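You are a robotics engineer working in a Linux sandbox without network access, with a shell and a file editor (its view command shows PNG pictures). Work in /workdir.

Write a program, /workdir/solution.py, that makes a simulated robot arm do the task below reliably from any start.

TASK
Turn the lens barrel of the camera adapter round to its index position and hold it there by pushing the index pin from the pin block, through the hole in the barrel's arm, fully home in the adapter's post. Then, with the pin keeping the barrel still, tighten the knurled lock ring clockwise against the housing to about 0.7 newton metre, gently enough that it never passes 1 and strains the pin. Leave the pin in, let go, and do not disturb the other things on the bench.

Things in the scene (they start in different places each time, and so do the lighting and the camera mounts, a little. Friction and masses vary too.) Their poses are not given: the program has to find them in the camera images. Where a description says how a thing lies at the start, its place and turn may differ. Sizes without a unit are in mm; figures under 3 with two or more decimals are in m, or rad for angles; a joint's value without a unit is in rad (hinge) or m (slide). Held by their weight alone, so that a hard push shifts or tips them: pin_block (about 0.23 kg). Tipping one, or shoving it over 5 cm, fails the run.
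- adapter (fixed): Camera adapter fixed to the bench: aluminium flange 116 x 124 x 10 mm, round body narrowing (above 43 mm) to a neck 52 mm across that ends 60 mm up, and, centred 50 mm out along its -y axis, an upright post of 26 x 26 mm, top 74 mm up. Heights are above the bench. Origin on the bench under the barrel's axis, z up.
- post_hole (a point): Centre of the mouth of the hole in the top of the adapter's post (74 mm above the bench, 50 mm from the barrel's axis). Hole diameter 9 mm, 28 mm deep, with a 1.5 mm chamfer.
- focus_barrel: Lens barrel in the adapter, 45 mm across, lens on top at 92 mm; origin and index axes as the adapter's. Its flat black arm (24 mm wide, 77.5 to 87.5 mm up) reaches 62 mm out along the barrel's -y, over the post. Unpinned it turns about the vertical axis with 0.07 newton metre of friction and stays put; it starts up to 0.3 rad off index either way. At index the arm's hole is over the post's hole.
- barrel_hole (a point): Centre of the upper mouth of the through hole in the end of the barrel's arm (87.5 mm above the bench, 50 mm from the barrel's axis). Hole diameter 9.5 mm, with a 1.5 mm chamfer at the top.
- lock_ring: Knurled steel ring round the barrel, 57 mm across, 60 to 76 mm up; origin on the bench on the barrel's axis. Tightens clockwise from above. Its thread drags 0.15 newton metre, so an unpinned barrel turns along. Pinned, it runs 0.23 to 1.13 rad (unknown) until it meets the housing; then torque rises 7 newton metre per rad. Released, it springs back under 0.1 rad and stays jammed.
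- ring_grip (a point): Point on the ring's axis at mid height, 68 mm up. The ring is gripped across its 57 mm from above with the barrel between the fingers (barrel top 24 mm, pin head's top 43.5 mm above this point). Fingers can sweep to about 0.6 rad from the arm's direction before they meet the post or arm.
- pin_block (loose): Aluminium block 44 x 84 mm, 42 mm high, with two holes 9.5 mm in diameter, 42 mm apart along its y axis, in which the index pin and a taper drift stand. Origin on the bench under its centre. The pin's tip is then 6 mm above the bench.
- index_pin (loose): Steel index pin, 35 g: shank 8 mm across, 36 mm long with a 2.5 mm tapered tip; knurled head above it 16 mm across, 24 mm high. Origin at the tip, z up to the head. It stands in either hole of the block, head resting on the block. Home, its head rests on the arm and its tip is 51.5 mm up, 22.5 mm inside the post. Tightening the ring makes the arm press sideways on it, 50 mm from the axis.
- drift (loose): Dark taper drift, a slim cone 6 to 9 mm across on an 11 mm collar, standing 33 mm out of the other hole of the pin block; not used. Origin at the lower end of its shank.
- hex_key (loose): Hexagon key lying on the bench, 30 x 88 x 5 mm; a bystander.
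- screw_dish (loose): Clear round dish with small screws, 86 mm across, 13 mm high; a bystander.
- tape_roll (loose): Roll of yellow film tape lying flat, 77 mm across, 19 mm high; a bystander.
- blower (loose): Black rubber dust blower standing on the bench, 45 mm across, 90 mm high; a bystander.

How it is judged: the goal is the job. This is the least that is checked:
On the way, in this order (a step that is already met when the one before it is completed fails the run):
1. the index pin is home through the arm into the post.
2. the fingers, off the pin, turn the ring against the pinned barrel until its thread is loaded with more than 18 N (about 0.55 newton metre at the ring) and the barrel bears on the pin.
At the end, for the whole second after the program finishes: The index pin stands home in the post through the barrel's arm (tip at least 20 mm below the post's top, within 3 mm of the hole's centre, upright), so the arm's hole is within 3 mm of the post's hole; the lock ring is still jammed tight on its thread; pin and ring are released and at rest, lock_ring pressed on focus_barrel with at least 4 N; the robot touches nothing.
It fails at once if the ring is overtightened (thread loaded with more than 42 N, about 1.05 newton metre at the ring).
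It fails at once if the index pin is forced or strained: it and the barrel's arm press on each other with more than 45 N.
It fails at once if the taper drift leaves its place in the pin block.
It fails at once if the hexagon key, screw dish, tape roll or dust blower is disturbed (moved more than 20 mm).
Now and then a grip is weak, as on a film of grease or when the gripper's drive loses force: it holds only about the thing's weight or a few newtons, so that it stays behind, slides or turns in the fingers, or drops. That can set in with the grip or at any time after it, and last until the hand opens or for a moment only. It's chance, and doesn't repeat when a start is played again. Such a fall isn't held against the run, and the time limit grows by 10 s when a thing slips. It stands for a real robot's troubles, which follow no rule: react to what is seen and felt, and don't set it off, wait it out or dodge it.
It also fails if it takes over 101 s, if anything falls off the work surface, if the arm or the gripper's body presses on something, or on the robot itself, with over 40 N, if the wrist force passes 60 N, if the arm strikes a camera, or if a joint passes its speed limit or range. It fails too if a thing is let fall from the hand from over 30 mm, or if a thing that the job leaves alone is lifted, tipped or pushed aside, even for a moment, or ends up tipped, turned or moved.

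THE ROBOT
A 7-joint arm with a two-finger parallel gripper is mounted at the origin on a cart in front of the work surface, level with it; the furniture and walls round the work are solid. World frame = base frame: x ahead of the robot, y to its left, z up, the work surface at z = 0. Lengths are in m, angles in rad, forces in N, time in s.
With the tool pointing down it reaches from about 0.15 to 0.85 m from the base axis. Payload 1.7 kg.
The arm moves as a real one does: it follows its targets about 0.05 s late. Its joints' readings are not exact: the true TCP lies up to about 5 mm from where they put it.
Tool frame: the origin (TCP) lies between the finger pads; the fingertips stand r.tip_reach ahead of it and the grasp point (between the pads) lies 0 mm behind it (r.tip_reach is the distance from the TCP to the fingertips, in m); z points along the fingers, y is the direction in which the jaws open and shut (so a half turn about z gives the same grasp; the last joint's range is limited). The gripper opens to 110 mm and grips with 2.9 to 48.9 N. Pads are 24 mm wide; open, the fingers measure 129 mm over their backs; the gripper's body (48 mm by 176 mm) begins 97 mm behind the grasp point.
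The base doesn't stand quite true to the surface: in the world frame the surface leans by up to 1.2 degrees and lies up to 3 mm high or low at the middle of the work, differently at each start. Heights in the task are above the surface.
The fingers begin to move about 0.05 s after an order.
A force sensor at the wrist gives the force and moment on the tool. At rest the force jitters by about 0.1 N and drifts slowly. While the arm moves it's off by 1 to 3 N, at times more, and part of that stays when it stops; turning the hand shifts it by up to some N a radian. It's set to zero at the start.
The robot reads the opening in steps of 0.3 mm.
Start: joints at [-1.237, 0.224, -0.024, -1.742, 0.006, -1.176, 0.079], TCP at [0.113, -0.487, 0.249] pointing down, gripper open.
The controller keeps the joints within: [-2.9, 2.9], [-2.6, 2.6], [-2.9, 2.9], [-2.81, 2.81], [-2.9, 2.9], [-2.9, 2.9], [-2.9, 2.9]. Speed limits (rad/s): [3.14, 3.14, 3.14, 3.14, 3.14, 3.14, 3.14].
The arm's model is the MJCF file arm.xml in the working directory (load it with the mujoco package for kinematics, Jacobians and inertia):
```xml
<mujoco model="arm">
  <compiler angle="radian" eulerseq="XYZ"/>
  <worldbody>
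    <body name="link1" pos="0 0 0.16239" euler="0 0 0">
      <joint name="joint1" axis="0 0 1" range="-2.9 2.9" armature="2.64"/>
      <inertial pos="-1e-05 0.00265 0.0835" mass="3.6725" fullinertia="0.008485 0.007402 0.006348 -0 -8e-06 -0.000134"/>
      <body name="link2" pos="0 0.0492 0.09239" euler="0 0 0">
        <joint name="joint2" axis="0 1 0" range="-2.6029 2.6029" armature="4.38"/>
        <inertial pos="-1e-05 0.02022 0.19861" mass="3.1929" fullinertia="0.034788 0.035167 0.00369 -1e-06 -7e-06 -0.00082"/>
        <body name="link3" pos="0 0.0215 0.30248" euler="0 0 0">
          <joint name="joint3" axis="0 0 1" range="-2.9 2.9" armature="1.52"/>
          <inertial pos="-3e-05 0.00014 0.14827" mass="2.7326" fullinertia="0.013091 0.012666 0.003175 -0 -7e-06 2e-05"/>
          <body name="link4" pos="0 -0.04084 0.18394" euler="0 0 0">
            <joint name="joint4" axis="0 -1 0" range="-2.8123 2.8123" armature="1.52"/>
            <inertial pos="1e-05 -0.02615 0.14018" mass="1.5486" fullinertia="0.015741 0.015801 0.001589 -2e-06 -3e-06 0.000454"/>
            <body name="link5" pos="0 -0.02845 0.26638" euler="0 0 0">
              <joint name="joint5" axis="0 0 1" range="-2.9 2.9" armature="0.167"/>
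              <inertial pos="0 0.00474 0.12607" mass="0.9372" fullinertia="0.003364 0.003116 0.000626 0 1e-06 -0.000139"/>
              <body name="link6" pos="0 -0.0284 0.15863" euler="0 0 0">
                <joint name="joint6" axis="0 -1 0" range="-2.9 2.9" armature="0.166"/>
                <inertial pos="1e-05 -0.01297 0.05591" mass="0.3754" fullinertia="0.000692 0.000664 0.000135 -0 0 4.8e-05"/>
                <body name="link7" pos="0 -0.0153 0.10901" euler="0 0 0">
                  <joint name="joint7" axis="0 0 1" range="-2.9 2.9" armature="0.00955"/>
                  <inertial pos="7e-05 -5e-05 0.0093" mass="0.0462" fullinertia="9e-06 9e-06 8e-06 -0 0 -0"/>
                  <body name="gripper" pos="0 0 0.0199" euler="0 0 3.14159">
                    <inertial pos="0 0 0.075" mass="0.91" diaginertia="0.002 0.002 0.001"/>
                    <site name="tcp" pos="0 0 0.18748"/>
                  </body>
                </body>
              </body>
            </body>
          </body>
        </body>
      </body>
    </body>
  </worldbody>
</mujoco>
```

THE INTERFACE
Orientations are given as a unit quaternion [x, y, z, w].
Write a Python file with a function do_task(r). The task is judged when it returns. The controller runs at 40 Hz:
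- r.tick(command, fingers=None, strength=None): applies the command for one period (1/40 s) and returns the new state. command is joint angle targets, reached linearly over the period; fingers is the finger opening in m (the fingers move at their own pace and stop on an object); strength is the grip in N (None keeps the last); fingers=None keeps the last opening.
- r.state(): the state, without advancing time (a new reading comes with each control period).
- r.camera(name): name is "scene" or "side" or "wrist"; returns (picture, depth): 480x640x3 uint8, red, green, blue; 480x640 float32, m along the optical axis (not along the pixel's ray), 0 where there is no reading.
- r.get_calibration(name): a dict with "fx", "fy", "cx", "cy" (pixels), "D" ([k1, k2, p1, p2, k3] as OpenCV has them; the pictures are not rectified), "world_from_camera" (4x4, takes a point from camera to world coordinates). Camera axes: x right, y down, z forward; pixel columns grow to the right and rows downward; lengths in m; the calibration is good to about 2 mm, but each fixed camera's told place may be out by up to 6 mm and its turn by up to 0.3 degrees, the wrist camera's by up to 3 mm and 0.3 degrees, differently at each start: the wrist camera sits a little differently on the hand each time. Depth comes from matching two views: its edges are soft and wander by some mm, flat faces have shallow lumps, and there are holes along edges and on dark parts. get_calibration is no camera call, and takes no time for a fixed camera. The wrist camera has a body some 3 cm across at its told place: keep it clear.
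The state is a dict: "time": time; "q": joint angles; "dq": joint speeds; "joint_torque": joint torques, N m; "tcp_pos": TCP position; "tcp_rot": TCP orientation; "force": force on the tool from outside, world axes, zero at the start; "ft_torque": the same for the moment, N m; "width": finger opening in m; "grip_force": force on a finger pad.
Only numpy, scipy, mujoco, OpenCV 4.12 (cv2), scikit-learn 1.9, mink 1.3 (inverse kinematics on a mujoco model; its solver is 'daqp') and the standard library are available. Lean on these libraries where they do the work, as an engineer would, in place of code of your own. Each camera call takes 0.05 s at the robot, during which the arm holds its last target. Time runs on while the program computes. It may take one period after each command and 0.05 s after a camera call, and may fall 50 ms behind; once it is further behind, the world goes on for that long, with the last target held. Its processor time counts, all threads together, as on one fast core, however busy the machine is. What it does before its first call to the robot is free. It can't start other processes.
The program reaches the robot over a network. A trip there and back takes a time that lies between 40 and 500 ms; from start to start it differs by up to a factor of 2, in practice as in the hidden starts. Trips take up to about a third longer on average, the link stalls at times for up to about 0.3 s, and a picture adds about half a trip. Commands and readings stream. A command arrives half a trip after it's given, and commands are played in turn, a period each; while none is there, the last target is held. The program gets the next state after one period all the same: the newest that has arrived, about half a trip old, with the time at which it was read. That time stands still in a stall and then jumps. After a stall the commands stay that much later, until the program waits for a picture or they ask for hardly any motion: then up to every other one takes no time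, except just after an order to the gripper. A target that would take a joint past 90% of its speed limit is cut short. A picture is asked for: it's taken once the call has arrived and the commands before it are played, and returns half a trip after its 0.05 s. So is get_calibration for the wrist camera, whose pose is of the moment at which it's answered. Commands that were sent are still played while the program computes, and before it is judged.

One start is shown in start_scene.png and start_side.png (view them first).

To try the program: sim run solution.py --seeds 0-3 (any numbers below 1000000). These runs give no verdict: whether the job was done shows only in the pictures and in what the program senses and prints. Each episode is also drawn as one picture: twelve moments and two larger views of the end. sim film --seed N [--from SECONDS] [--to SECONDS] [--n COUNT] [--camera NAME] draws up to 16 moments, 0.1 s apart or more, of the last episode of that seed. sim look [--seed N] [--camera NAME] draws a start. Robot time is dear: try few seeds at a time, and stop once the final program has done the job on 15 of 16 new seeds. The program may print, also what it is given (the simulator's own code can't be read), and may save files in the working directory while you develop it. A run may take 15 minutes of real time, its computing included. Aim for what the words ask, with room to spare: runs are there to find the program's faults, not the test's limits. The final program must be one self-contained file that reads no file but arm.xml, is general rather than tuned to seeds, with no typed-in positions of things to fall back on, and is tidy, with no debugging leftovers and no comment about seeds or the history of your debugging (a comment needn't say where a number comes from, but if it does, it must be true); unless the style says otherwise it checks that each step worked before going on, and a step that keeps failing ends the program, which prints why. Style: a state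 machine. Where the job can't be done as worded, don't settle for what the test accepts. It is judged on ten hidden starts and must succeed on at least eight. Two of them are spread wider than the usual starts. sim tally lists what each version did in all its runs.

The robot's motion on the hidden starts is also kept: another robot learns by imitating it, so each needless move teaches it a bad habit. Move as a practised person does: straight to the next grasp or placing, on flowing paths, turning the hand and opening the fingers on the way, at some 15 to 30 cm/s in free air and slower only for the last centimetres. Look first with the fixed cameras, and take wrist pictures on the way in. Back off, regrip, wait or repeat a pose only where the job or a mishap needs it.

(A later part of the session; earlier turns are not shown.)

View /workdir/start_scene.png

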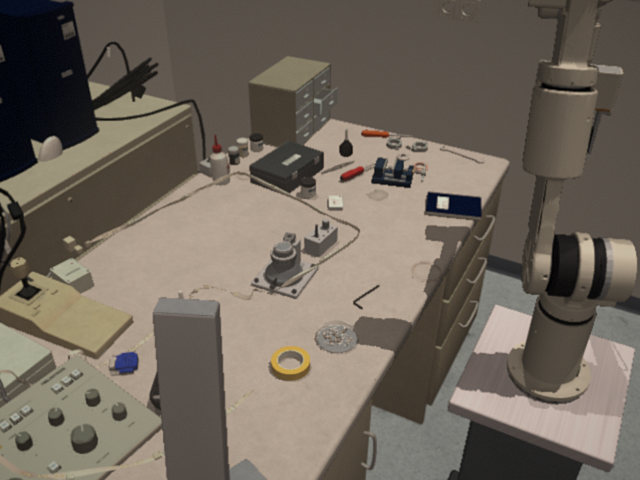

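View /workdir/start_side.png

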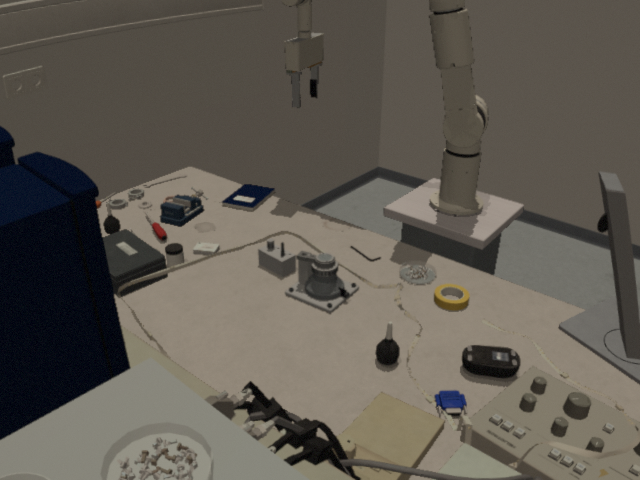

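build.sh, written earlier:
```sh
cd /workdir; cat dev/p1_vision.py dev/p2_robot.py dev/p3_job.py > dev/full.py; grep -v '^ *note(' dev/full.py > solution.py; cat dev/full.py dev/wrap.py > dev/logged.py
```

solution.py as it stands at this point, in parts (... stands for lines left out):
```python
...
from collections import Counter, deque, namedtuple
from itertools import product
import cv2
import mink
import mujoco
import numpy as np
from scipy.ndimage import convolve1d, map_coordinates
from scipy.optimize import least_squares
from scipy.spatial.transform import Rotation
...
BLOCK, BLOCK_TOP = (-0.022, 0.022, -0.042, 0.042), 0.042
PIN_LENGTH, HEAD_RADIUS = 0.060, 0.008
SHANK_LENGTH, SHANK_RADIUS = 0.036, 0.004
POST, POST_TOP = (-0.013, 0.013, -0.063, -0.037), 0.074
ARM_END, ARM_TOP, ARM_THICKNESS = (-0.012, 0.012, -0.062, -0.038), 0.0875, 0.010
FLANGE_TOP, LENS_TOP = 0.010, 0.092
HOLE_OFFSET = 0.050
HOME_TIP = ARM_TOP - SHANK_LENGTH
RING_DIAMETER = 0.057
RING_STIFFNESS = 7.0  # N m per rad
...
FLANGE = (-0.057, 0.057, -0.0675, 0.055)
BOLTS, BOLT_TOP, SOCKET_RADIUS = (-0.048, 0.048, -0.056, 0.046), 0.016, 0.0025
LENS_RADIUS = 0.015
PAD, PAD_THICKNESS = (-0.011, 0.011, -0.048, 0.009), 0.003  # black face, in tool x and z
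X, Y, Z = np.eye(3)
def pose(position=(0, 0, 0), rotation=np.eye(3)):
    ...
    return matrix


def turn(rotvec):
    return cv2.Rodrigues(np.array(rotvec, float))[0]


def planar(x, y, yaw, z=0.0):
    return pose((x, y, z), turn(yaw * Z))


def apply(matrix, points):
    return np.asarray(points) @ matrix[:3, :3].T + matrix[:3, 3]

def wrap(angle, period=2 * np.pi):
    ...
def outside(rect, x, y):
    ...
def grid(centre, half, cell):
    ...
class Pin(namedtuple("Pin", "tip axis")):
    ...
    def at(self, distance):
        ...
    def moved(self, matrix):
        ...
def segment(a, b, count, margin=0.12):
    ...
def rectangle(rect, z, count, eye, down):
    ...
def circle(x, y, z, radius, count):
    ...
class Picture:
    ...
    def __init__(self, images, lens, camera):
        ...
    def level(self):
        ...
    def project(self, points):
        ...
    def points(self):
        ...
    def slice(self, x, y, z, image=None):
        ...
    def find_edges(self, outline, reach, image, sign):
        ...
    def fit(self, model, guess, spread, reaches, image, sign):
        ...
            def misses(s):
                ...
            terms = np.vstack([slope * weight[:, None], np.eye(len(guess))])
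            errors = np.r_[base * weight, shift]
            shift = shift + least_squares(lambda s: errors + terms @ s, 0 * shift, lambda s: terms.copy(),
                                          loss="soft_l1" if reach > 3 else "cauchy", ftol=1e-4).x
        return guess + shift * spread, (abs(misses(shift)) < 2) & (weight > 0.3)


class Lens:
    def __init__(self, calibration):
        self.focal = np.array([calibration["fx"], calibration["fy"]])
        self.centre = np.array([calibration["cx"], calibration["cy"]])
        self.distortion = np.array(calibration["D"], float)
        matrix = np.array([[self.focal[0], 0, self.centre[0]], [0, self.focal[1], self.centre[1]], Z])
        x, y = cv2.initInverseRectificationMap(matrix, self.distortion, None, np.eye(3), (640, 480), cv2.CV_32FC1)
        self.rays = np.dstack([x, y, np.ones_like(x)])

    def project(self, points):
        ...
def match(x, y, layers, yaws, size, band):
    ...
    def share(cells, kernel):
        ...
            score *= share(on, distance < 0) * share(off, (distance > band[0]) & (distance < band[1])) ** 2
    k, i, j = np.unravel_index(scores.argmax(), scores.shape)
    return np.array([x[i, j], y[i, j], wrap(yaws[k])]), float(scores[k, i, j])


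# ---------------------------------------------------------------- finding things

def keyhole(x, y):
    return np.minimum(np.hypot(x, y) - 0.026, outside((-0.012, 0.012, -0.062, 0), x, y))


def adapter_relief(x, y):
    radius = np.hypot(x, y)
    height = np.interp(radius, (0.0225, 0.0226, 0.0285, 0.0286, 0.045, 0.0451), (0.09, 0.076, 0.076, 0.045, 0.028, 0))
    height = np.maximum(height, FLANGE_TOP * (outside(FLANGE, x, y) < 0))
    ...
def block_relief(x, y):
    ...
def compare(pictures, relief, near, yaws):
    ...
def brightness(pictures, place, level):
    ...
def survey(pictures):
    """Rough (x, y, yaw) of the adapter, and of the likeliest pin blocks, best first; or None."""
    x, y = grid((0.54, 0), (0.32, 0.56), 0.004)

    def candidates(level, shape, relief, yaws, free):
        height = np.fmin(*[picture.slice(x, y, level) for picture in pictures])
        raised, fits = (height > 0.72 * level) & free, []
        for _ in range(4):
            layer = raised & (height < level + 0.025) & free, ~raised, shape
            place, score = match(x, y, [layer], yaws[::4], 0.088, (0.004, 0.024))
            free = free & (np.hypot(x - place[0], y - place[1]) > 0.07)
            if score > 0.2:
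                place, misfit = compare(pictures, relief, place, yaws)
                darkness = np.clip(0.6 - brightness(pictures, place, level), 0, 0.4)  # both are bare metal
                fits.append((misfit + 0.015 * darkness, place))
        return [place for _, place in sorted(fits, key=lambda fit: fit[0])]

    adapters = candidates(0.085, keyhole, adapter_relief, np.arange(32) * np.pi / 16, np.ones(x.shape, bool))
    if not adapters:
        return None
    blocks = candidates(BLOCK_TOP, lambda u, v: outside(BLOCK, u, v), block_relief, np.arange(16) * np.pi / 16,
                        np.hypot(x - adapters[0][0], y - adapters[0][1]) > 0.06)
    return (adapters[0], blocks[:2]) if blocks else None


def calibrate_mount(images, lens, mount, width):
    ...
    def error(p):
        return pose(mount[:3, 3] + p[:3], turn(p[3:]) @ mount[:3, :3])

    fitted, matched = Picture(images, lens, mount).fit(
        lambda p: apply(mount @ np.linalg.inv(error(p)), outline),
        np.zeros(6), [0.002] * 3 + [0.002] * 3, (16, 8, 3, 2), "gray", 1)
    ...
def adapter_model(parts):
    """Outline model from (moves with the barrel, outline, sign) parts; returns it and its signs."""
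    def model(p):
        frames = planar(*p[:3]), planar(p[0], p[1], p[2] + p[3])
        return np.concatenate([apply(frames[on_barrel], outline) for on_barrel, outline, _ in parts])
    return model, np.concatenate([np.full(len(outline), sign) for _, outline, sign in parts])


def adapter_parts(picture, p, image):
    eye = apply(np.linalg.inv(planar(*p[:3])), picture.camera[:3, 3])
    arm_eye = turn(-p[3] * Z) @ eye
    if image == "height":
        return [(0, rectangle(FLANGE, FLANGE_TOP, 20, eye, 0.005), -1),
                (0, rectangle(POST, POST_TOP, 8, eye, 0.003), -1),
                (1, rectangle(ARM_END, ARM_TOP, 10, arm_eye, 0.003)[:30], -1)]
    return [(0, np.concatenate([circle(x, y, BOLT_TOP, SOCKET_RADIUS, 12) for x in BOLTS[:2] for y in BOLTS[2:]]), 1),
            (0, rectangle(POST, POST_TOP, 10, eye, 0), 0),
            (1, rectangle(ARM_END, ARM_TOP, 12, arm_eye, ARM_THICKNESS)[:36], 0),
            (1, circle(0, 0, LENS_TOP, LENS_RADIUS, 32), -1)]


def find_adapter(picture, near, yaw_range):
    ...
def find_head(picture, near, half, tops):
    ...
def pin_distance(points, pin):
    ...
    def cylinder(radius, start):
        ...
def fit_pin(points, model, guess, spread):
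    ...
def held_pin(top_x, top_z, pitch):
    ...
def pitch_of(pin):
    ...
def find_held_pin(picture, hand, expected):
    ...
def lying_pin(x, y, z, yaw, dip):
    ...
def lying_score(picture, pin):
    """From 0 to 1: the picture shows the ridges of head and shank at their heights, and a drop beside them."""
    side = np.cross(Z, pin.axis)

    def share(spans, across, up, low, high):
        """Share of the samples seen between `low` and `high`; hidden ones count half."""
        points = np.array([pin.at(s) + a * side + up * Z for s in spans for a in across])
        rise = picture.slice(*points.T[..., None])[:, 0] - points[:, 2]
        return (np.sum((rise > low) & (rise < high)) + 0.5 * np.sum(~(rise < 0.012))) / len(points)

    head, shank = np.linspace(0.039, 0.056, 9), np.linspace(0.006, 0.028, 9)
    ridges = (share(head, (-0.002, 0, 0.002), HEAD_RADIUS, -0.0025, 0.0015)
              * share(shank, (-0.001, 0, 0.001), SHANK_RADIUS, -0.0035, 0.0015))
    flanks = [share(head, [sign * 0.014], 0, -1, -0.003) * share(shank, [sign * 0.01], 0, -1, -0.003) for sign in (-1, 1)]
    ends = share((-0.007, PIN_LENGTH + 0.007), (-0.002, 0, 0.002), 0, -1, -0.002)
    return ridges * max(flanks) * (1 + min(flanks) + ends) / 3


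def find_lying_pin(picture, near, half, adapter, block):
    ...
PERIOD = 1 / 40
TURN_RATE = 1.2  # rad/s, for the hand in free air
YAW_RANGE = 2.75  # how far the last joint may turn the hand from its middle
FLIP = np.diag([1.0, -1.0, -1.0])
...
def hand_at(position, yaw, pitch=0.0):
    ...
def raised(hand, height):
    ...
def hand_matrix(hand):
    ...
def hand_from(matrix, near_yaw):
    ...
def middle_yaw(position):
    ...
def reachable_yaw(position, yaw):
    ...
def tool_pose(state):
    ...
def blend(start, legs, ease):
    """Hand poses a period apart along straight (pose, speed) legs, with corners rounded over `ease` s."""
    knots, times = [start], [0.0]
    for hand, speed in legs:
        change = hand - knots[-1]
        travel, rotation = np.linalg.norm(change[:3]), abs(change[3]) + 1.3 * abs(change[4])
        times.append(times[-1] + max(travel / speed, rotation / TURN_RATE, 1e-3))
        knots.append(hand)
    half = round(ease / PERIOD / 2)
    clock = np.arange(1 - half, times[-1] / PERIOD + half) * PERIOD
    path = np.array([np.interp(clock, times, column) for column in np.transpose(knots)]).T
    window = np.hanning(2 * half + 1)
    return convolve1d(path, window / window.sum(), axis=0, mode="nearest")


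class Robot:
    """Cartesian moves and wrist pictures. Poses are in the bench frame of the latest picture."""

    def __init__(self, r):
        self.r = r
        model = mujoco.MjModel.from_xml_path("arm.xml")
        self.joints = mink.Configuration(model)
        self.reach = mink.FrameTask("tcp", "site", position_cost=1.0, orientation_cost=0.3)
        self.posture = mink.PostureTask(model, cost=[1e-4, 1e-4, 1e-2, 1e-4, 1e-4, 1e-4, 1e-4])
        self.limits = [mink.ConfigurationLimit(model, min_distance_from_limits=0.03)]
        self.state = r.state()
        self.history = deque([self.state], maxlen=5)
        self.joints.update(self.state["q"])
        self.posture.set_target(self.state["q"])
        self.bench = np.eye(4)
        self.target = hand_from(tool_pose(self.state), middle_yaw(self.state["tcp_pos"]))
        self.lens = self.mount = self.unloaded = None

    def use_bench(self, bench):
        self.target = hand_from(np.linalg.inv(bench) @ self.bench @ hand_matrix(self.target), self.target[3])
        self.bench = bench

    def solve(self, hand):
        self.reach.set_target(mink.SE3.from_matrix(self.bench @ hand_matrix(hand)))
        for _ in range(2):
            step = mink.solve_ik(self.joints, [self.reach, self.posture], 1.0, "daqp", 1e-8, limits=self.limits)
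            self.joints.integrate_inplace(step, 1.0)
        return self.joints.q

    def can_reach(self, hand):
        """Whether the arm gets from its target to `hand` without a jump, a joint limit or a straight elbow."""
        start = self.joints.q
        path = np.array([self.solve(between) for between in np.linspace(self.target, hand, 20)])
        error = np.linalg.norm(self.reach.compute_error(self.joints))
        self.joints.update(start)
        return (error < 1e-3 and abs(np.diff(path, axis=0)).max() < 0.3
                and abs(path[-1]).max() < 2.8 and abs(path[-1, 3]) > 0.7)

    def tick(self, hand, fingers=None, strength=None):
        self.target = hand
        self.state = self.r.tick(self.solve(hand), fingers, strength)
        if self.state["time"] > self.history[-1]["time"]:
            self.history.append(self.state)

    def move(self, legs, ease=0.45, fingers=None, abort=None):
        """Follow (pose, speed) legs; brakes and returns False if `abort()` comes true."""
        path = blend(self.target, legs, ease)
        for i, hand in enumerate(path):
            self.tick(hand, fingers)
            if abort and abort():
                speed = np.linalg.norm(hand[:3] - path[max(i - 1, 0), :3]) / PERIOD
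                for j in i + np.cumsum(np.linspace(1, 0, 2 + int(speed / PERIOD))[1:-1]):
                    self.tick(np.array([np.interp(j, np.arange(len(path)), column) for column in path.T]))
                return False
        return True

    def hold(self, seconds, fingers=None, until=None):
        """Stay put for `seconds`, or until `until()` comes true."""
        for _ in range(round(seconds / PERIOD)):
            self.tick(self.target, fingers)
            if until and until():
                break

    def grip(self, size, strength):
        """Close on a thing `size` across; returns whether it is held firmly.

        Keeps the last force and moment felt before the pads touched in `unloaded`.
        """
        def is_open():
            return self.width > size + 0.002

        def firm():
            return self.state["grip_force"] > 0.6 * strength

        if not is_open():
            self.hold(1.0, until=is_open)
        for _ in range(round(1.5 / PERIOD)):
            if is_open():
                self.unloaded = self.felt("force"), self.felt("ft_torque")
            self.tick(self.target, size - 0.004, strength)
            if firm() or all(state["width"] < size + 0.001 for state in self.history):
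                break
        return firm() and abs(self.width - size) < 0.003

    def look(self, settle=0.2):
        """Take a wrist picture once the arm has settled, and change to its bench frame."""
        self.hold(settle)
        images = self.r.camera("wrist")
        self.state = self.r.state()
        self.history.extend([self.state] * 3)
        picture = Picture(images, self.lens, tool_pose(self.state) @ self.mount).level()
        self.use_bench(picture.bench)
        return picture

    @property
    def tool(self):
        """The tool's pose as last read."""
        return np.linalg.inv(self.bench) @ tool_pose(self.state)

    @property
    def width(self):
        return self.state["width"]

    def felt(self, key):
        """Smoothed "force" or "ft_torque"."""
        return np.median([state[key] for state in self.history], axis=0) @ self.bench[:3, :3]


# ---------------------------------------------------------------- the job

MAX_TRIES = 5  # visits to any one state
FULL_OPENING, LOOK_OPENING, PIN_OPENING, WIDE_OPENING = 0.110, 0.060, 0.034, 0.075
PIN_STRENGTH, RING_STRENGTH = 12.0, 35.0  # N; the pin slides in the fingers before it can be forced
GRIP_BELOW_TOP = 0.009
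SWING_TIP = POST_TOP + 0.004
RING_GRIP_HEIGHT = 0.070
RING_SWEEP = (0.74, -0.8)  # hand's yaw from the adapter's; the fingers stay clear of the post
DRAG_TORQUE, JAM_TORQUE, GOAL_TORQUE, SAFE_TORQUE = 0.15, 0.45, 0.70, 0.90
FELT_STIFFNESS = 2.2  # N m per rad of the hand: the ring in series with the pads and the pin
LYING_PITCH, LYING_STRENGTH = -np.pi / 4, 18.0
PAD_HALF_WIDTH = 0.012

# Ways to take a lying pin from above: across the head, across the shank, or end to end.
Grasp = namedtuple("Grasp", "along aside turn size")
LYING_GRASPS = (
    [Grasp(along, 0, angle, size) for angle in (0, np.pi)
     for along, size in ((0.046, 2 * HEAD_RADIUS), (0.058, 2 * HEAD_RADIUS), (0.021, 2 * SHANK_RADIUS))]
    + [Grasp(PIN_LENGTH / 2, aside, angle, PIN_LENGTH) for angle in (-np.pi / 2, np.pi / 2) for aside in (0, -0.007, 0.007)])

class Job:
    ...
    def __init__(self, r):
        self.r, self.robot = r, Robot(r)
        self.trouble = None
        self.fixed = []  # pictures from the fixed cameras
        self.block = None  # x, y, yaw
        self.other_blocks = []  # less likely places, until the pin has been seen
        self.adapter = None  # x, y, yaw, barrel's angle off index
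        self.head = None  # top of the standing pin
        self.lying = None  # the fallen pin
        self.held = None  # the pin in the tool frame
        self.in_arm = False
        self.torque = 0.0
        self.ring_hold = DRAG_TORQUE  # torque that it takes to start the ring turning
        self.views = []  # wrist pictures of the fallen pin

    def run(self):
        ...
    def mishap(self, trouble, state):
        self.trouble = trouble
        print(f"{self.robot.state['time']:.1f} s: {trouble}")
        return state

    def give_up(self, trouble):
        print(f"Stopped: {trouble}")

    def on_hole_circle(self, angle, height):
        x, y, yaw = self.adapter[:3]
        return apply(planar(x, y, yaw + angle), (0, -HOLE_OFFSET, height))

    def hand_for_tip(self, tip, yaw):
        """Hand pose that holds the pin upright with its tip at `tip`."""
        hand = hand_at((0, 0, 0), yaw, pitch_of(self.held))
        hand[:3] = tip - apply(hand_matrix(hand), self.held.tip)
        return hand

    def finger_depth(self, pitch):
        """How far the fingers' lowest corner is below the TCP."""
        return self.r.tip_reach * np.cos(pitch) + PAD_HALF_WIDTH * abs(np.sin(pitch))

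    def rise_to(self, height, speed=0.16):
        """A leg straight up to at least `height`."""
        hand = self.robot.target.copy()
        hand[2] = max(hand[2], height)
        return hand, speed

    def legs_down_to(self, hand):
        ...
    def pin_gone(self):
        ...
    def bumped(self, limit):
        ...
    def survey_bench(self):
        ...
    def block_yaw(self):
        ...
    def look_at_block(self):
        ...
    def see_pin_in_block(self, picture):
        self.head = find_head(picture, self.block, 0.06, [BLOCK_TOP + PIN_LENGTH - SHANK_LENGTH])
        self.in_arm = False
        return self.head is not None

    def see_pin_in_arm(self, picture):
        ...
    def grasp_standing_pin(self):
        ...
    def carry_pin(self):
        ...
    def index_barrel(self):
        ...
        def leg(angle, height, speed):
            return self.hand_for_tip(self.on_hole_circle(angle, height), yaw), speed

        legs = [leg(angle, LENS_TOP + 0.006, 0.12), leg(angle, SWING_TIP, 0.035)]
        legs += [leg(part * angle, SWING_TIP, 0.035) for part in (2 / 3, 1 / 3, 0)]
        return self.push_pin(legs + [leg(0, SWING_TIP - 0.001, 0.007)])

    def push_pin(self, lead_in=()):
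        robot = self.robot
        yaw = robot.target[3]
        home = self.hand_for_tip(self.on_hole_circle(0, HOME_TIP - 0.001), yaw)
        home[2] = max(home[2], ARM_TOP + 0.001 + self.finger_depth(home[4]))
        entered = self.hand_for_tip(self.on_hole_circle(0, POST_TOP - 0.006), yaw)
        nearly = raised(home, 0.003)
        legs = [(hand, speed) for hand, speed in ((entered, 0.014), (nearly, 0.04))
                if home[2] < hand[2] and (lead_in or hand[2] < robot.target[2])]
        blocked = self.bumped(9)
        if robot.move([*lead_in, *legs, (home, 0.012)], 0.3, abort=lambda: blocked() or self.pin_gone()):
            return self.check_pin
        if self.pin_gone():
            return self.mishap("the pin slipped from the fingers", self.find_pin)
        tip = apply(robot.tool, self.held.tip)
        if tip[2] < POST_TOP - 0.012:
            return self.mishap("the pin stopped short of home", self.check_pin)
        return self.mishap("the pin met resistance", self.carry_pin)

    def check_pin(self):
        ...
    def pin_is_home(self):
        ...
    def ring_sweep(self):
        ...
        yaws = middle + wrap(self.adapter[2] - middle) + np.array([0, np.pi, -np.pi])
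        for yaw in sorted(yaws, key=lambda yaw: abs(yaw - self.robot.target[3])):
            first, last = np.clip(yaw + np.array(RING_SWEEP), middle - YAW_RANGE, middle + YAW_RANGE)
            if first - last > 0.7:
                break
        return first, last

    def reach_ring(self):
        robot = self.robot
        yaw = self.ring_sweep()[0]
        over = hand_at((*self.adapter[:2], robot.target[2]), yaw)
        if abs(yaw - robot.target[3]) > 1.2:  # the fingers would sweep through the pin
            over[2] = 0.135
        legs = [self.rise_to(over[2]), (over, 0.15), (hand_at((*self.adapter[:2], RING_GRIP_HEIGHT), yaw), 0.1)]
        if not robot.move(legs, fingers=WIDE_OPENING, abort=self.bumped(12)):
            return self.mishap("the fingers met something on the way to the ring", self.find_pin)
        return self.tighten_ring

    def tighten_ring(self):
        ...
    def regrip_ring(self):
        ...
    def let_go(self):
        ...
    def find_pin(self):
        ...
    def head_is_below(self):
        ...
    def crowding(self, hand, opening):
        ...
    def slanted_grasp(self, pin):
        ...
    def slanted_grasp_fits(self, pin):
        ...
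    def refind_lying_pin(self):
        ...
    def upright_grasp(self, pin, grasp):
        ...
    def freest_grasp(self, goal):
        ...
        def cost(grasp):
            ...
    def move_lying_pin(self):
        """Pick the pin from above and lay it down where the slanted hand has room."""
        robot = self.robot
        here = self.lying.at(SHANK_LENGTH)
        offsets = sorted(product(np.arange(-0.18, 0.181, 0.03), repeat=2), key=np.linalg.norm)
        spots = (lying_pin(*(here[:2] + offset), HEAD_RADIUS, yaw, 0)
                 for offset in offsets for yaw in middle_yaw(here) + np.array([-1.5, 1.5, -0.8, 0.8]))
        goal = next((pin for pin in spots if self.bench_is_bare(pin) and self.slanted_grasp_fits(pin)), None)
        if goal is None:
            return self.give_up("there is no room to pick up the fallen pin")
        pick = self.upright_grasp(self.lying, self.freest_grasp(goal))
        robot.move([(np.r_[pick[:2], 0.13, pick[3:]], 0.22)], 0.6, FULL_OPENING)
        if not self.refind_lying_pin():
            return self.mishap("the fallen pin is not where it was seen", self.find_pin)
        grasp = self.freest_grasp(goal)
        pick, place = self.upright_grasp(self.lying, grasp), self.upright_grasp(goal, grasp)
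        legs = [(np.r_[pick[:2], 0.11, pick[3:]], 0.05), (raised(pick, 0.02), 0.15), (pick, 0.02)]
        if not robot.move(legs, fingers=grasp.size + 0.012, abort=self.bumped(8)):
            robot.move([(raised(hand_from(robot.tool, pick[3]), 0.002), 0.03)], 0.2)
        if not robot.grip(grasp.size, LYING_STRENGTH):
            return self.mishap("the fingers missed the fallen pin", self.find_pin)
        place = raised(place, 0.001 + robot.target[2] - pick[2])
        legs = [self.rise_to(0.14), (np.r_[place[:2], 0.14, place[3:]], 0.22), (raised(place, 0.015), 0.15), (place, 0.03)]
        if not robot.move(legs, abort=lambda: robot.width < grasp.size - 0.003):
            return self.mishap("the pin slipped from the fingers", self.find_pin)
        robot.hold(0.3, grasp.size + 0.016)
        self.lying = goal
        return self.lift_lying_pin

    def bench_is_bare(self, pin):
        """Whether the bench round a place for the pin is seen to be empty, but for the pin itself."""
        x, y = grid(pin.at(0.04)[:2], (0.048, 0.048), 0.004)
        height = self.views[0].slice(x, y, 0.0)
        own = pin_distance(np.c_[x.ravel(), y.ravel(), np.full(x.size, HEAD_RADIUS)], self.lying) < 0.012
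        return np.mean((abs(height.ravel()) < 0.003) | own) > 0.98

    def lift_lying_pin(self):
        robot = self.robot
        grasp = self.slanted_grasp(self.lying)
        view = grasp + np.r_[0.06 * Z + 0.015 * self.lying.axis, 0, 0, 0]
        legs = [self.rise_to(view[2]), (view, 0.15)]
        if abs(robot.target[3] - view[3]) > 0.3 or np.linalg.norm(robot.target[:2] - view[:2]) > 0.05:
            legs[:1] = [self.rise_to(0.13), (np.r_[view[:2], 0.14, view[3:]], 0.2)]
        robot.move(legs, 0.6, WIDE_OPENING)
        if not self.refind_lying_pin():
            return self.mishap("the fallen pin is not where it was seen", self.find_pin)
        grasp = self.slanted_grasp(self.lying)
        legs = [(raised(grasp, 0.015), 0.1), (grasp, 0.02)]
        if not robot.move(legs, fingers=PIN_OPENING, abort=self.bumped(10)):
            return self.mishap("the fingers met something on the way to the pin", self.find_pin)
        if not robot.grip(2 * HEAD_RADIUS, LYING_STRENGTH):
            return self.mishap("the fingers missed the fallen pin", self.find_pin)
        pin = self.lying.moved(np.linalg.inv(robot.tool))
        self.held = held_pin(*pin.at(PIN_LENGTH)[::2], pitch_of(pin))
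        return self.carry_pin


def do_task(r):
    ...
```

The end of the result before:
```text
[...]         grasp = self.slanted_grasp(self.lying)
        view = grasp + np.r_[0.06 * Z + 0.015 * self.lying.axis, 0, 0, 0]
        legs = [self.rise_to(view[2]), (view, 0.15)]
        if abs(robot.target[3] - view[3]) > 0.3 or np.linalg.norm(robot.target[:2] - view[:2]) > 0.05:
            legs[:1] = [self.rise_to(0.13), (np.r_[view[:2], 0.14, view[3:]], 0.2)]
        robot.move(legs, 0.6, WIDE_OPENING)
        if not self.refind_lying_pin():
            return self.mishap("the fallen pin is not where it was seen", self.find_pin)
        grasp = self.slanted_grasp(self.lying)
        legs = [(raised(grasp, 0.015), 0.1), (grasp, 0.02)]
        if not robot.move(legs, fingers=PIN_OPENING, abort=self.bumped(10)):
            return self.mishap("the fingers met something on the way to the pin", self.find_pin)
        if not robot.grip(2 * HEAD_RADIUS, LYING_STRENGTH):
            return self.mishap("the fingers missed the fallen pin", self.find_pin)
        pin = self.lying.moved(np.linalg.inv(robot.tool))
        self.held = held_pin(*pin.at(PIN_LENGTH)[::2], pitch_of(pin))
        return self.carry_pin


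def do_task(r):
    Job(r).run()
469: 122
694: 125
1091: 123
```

```bash
cd /workdir; python - <<'E'
def sub(f,*pairs):
    s=open(f).read()
    for a,b in pairs:
        assert a in s,a
        s=s.replace(a,b)
    open(f,'w').write(s)
sub('dev/p1_vision.py',
("def planar(x, y, yaw, z=0.0):\n    return pose((x, y, z)","def planar(x, y, yaw):\n    return pose((x, y, 0)"),
("raised, fits = (height","tall, fits = (height"),("layer = raised & (height < level + 0.025) & free, ~raised, shape","layer = tall & (height < level + 0.025) & free, ~tall, shape"),
("[0.002] * 3 + [0.002] * 3","[0.002] * 6"),("# both are bare metal","# neither thing is black"),
("(0.32, 0.56), 0.004)\n","(0.32, 0.56), 0.004)  # the bench within the arm's reach\n"),
("share(shank, [sign * 0.01], 0, -1, -0.003) for sign","share(shank, [sign * 0.01], 0, -1, -0.003)\n              for sign"),
("def keyhole(x, y):\n",'def keyhole(x, y):\n    """Signed distance from the outline of the ring and the arm, seen from above."""\n'),
("def adapter_parts(picture, p, image):\n",'def adapter_parts(picture, p, image):\n    """The adapter\'s edges that show well in the "height" or the "gray" image."""\n'),
("class Lens:\n",'class Lens:\n    """A camera\'s intrinsics, and the ray through each of its pixels."""\n\n'))
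sub('dev/p3_job.py',
("# N; the pin slides in the fingers before it can be forced","# N; light on the pin, so that it slides if it is blocked"),
("# N m per rad of the hand: the ring in series with the pads and the pin","# N m per rad of the hand's turn, as felt at the wrist"),
("    + [Grasp(PIN_LENGTH / 2, aside, angle, PIN_LENGTH) for angle","    + [Grasp(PIN_LENGTH / 2, aside, angle, PIN_LENGTH)\n       for angle"),
("(np.r_[place[:2], 0.14, place[3:]], 0.22), (raised","(np.r_[place[:2], 0.14, place[3:]], 0.22),\n                (raised"),
("def rise_to(self, height, speed=0.16):","def rise_to(self, height):"),("return hand, speed\n","return hand, 0.16\n"),
("    def push_pin(self, lead_in=()):\n",'    def push_pin(self, lead_in=()):\n        """Push the pin home, slowly at the post\'s mouth and at the end."""\n'),
("    def lift_lying_pin(self):\n",'    def lift_lying_pin(self):\n        """Take the lying pin with the hand slanted, so that it can be carried upright."""\n'),
("    def reach_ring(self):\n",'    def reach_ring(self):\n        """Slide the open fingers along the arm and lower them round the ring."""\n'),
("    def on_hole_circle(self, angle, height):\n",'    def on_hole_circle(self, angle, height):\n        """A point on the axis of the arm\'s hole when the barrel is `angle` off index."""\n'),
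("        self.torque = 0.0\n","        self.torque = 0.0  # reached on the ring\n"),("        self.in_arm = False\n        self.torque","        self.in_arm = False  # whether the standing pin is in the arm's hole\n        self.torque"))
E
sh dev/build.sh; grep -n 'note(\|DEBUG\|seed' solution.py; md5sum solution.py; sim run solution.py --seeds 100-103; sim run solution.py --seeds 104-107
```

```text
131af24e61d1d5b3407bc2cb04c000f0  solution.py
seed 100: ran (22.08 s, 0.61 s of it while the program computed)
  peaks (forces smoothed over 0.04 s; joint_speed as a share of its limit): {'wrist_N': 13.19, 'joint_speed': 0.34}
  printed:
    Done: the pin is 21.8 mm inside the post and the ring took 0.69 N m.
seed 101: ran (25.44 s, 0.62 s of it while the program computed)
  peaks (forces smoothed over 0.04 s; joint_speed as a share of its limit): {'wrist_N': 13.38, 'joint_speed': 0.33}
  printed:
    6.9 s: the pin slipped from the fingers
    Done: the pin is 22.9 mm inside the post and the ring took 0.69 N m.
seed 102: ran (21.38 s, 0.62 s of it while the program computed)
  peaks (forces smoothed over 0.04 s; joint_speed as a share of its limit): {'wrist_N': 8.82, 'joint_speed': 0.34}
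  printed:
    Done: the pin is 22.7 mm inside the post and the ring took 0.69 N m.
seed 103: ran (23.03 s, 0.62 s of it while the program computed)
  peaks (forces smoothed over 0.04 s; joint_speed as a share of its limit): {'wrist_N': 13.05, 'joint_speed': 0.33}
  printed:
    Done: the pin is 21.8 mm inside the post and the ring took 0.69 N m.
seed 100 drawn, picture: /workdir/pics/film_37_100.png
seed 101 drawn, picture: /workdir/pics/film_37_101.png
seed 102 drawn, picture: /workdir/pics/film_37_102.png
seed 103 drawn, picture: /workdir/pics/film_37_103.png
4 run
seed 104: ran (25.88 s, 0.62 s of it while the program computed)
  peaks (forces smoothed over 0.04 s; joint_speed as a share of its limit): {'wrist_N': 13.26, 'joint_speed': 0.34}
  printed:
    Done: the pin is 22.0 mm inside the post and the ring took 0.69 N m.
seed 105: ran (29.02 s, 0.62 s of it while the program computed)
  peaks (forces smoothed over 0.04 s; joint_speed as a share of its limit): {'wrist_N': 13.17, 'joint_speed': 0.33}
  printed:
    7.4 s: the pin slipped from the fingers
    Done: the pin is 22.2 mm inside the post and the ring took 0.69 N m.
seed 106: ran (24.07 s, 0.63 s of it while the program computed)
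  peaks (forces smoothed over 0.04 s; joint_speed as a share of its limit): {'wrist_N': 13.31, 'joint_speed': 0.34}
  printed:
    Done: the pin is 21.9 mm inside the post and the ring took 0.70 N m.
seed 107: ran (21.47 s, 0.62 s of it while the program computed)
  peaks (forces smoothed over 0.04 s; joint_speed as a share of its limit): {'wrist_N': 14.81, 'joint_speed': 0.34}
  printed:
    Done: the pin is 22.1 mm inside the post and the ring took 0.69 N m.
seed 104 drawn, picture: /workdir/pics/film_41_104.png
seed 105 drawn, picture: /workdir/pics/film_41_105.png
seed 106 drawn, picture: /workdir/pics/film_41_106.png
seed 107 drawn, picture: /workdir/pics/film_41_107.png
4 run
```

```bash
cd /workdir; sim run solution.py --seeds 108-111 | grep -v drawn; sim run solution.py --seeds 112-115 | grep -v drawn; ls pics/film_*_1[01][0-9].png
```

View /workdir/pics/film_41_105.png

```text
seed 108: ran (21.2 s, 0.63 s of it while the program computed)
  peaks (forces smoothed over 0.04 s; joint_speed as a share of its limit): {'wrist_N': 13.46, 'joint_speed': 0.34}
  printed:
    Done: the pin is 22.2 mm inside the post and the ring took 0.69 N m.
seed 109: ran (23.67 s, 0.63 s of it while the program computed)
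  peaks (forces smoothed over 0.04 s; joint_speed as a share of its limit): {'wrist_N': 15.15, 'joint_speed': 0.34}
  printed:
    Done: the pin is 21.9 mm inside the post and the ring took 0.69 N m.
seed 110: ran (22.92 s, 0.62 s of it while the program computed)
  peaks (forces smoothed over 0.04 s; joint_speed as a share of its limit): {'wrist_N': 14.69, 'joint_speed': 0.34}
  printed:
    Done: the pin is 21.9 mm inside the post and the ring took 0.69 N m.
seed 111: ran (22.68 s, 0.62 s of it while the program computed)
  peaks (forces smoothed over 0.04 s; joint_speed as a share of its limit): {'wrist_N': 6.43, 'joint_speed': 0.33}
  printed:
    Done: the pin is 22.3 mm inside the post and the ring took 0.70 N m.
4 run
seed 112: ran (25.63 s, 0.63 s of it while the program computed)
  peaks (forces smoothed over 0.04 s; joint_speed as a share of its limit): {'wrist_N': 7.2, 'joint_speed': 0.34}
  printed:
    Done: the pin is 22.3 mm inside the post and the ring took 0.69 N m.
seed 113: ran (20.83 s, 0.62 s of it while the program computed)
  peaks (forces smoothed over 0.04 s; joint_speed as a share of its limit): {'wrist_N': 13.44, 'joint_speed': 0.33}
  printed:
    Done: the pin is 22.0 mm inside the post and the ring took 0.69 N m.
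seed 114: ran (22.57 s, 0.63 s of it while the program computed)
  peaks (forces smoothed over 0.04 s; joint_speed as a share of its limit): {'wrist_N': 13.63, 'joint_speed': 0.34}
  printed:
    Done: the pin is 22.2 mm inside the post and the ring took 0.69 N m.
seed 115: ran (22.14 s, 0.63 s of it while the program computed)
  peaks (forces smoothed over 0.04 s; joint_speed as a share of its limit): {'wrist_N': 15.09, 'joint_speed': 0.34}
  printed:
    Done: the pin is 22.0 mm inside the post and the ring took 0.69 N m.
4 run
pics/film_37_100.png
pics/film_37_101.png
pics/film_37_102.png
pics/film_37_103.png
pics/film_41_104.png
pics/film_41_105.png
pics/film_41_106.png
pics/film_41_107.png
pics/film_45_108.png
pics/film_45_109.png
pics/film_45_110.png
pics/film_45_111.png
pics/film_49_112.png
pics/film_49_113.png
pics/film_49_114.png
pics/film_49_115.png
```

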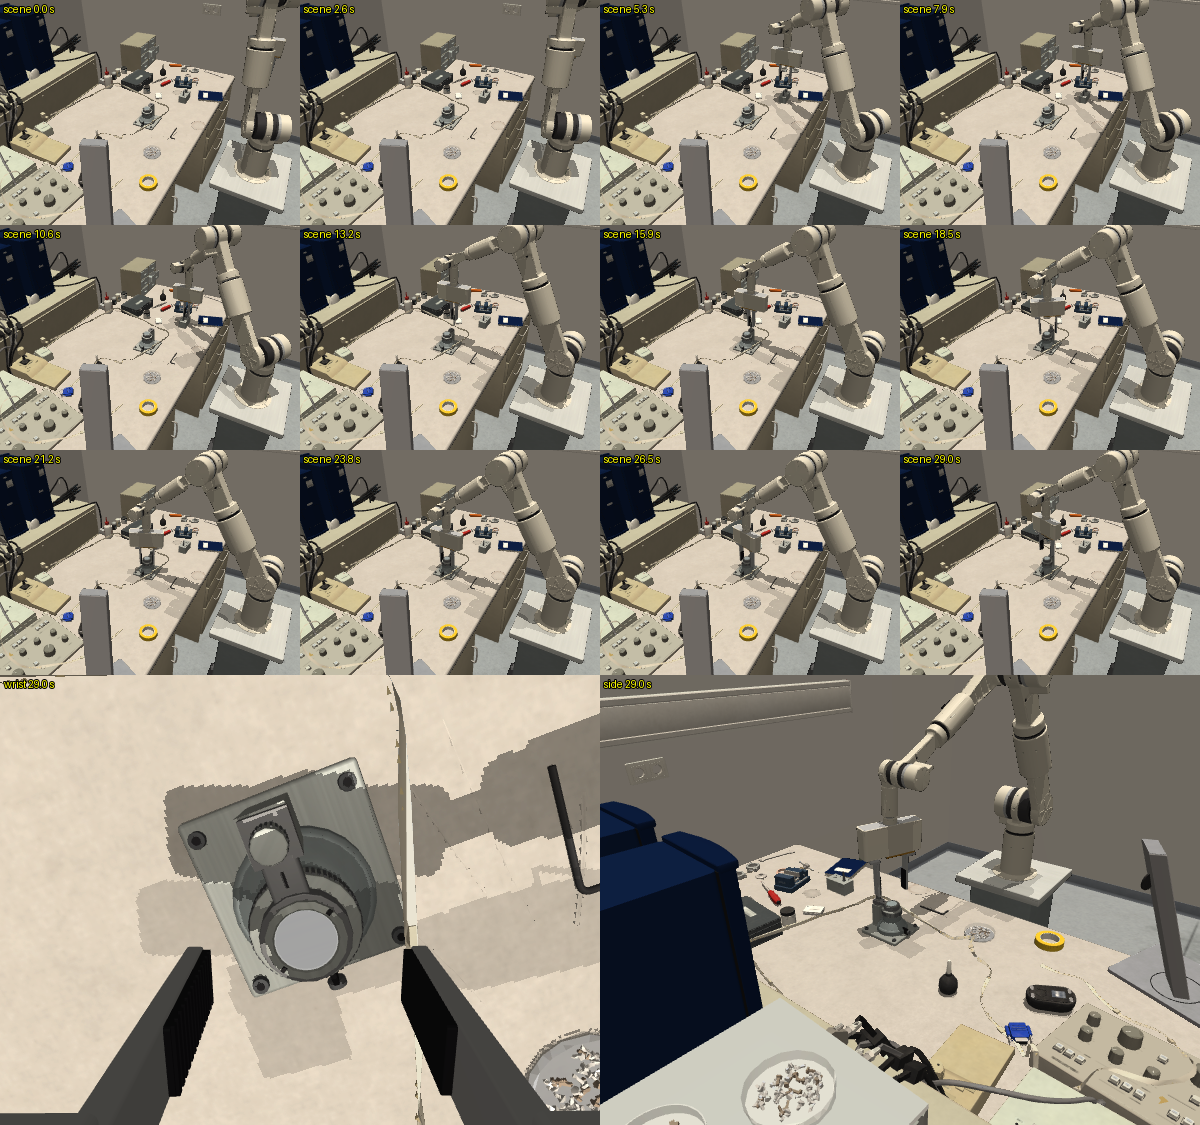

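```bash
cd /workdir; python - <<'E'
import cv2,glob,numpy as np
fs=sorted(glob.glob('pics/film_*_1[01][0-9].png'),key=lambda f:f[-7:])
T=[]
for f in fs:
    a=cv2.imread(f);T.append(np.hstack([cv2.resize(a[740:1040,150:450],(240,240)),a[820:1060,790:1030]]))
cv2.imwrite('pics/a.png',np.clip(np.vstack([np.hstack(T[i:i+4]) for i in range(0,16,4)])*1.25,0,255).astype(np.uint8))
E
sim tally | tail -8; md5sum solution.py; sim film --seed 101 --from 5.5 --to 10.5 --n 8 --camera wrist
```

View /workdir/pics/a.png

```text
version 13, dev/i2.py: 1 runs, on seeds 13; peak wrist force 10 N, highest fall 16 mm, largest shift of a thing to be left alone 0 mm
version 14, dev/i3.py: 1 runs, on seeds 14; peak wrist force 9 N, highest fall 67 mm, largest shift of a thing to be left alone 1 mm
version 15, dev/i4.py: 1 runs, on seeds 15; peak wrist force 10 N, highest fall 61 mm, largest shift of a thing to be left alone 0 mm
version 16, dev/i1.py: 1 runs, on seeds 16; peak wrist force 13 N, highest fall 0 mm, largest shift of a thing to be left alone 1 mm
version 17, dev/i2.py: 1 runs, on seeds 17; peak wrist force 12 N, highest fall 0 mm, largest shift of a thing to be left alone 0 mm
version 18, dev/i3.py: 1 runs, on seeds 18; peak wrist force 11 N, highest fall 0 mm, largest shift of a thing to be left alone 0 mm
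version 19, dev/i4.py: 1 runs, on seeds 19; peak wrist force 10 N, highest fall 85 mm, largest shift of a thing to be left alone 0 mm
version 20, solution.py as it stands: 16 runs, on seeds 100-115; peak wrist force 15 N, highest fall 0 mm, largest shift of a thing to be left alone 2 mm
131af24e61d1d5b3407bc2cb04c000f0  solution.py
picture: /workdir/pics/part_1_101.png
```

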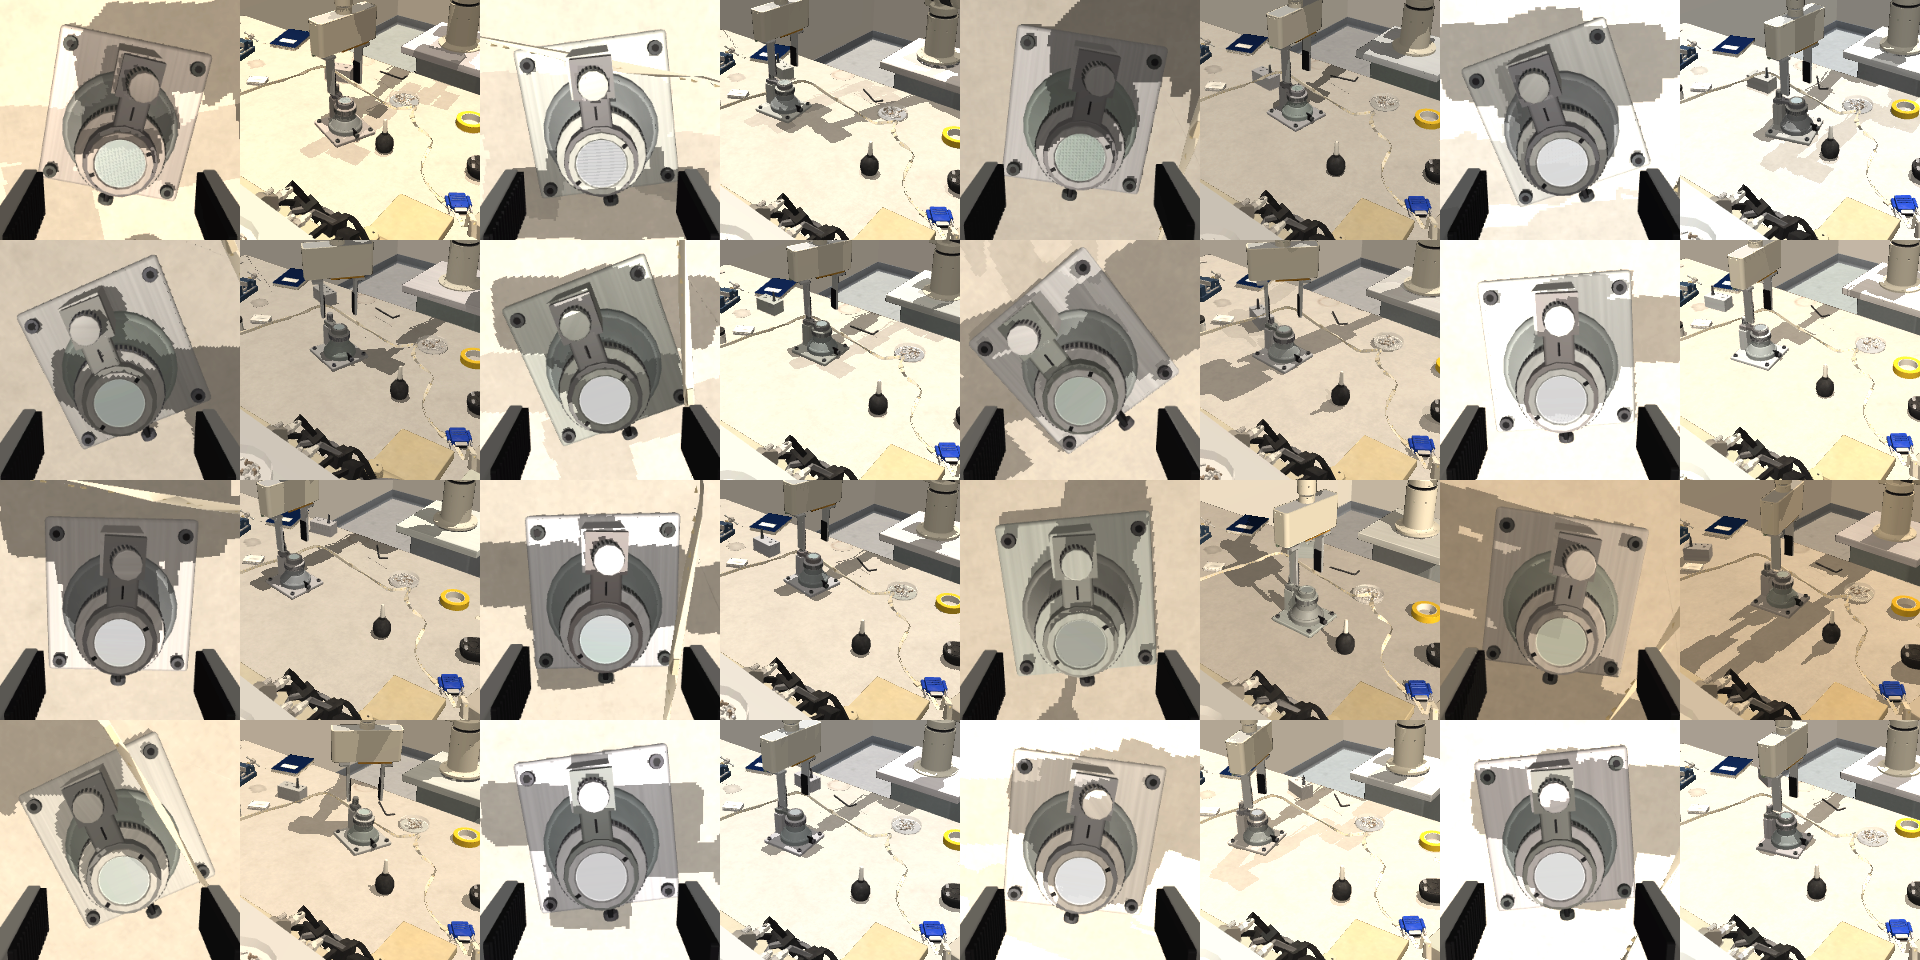

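```bash
cd /workdir; sim tally | cut -c1-190
```

View /workdir/pics/part_1_101.png

```text
versions 1-8: 21 runs
version 9, dev/i4.py: 1 runs, on seeds 9; peak wrist force 10 N, highest fall 0 mm, largest shift of a thing to be left alone 0 mm
version 10, dev/i3.py: 1 runs, on seeds 8; peak wrist force 1 N, highest fall 164 mm, largest shift of a thing to be left alone 0 mm
version 11, dev/i3.py: 2 runs, on seeds 10-11; peak wrist force 13 N, highest fall 41 mm, largest shift of a thing to be left alone 1 mm
version 12, dev/i1.py: 1 runs, on seeds 12; peak wrist force 14 N, highest fall 1 mm, largest shift of a thing to be left alone 0 mm
version 13, dev/i2.py: 1 runs, on seeds 13; peak wrist force 10 N, highest fall 16 mm, largest shift of a thing to be left alone 0 mm
version 14, dev/i3.py: 1 runs, on seeds 14; peak wrist force 9 N, highest fall 67 mm, largest shift of a thing to be left alone 1 mm
version 15, dev/i4.py: 1 runs, on seeds 15; peak wrist force 10 N, highest fall 61 mm, largest shift of a thing to be left alone 0 mm
version 16, dev/i1.py: 1 runs, on seeds 16; peak wrist force 13 N, highest fall 0 mm, largest shift of a thing to be left alone 1 mm
version 17, dev/i2.py: 1 runs, on seeds 17; peak wrist force 12 N, highest fall 0 mm, largest shift of a thing to be left alone 0 mm
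version 18, dev/i3.py: 1 runs, on seeds 18; peak wrist force 11 N, highest fall 0 mm, largest shift of a thing to be left alone 0 mm
version 19, dev/i4.py: 1 runs, on seeds 19; peak wrist force 10 N, highest fall 85 mm, largest shift of a thing to be left alone 0 mm
version 20, solution.py as it stands: 16 runs, on seeds 100-115; peak wrist force 15 N, highest fall 0 mm, largest shift of a thing to be left alone 2 mm
```

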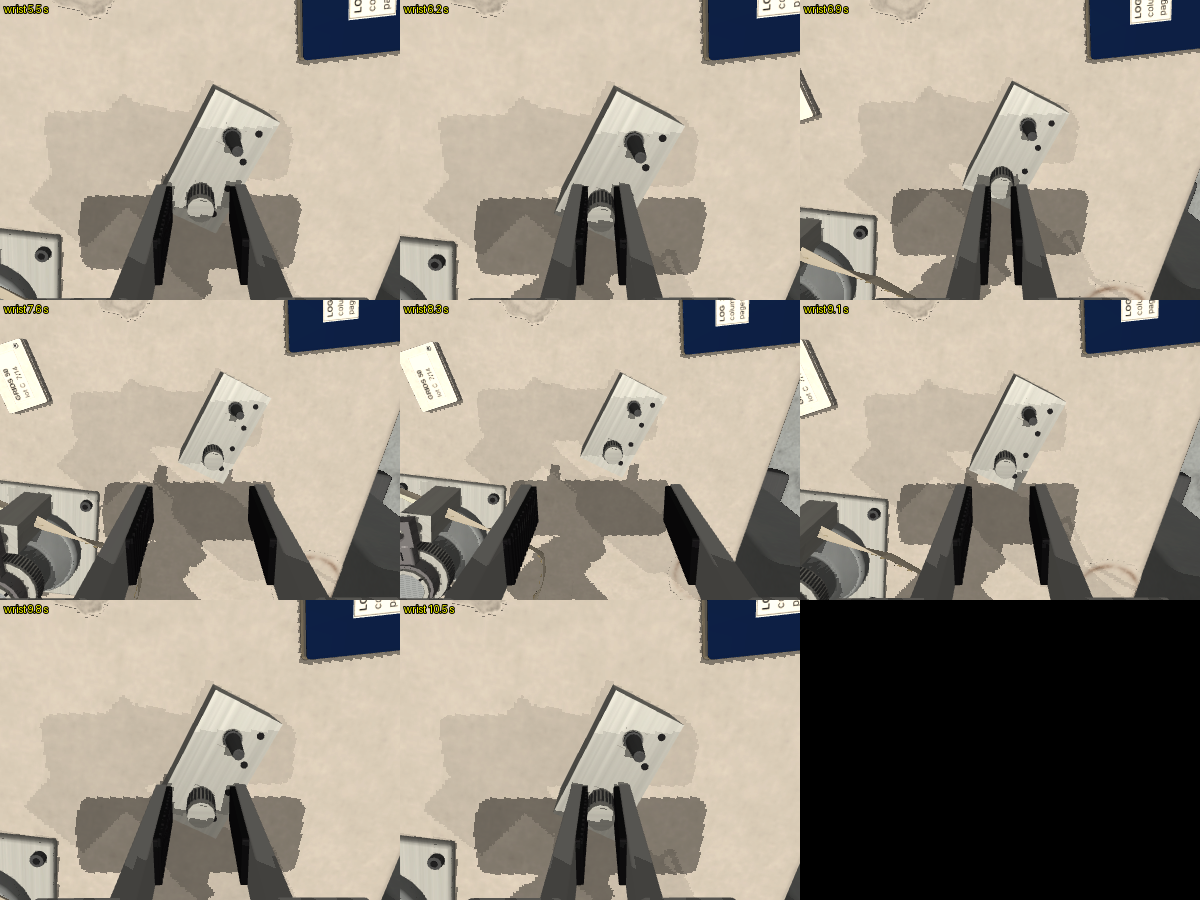

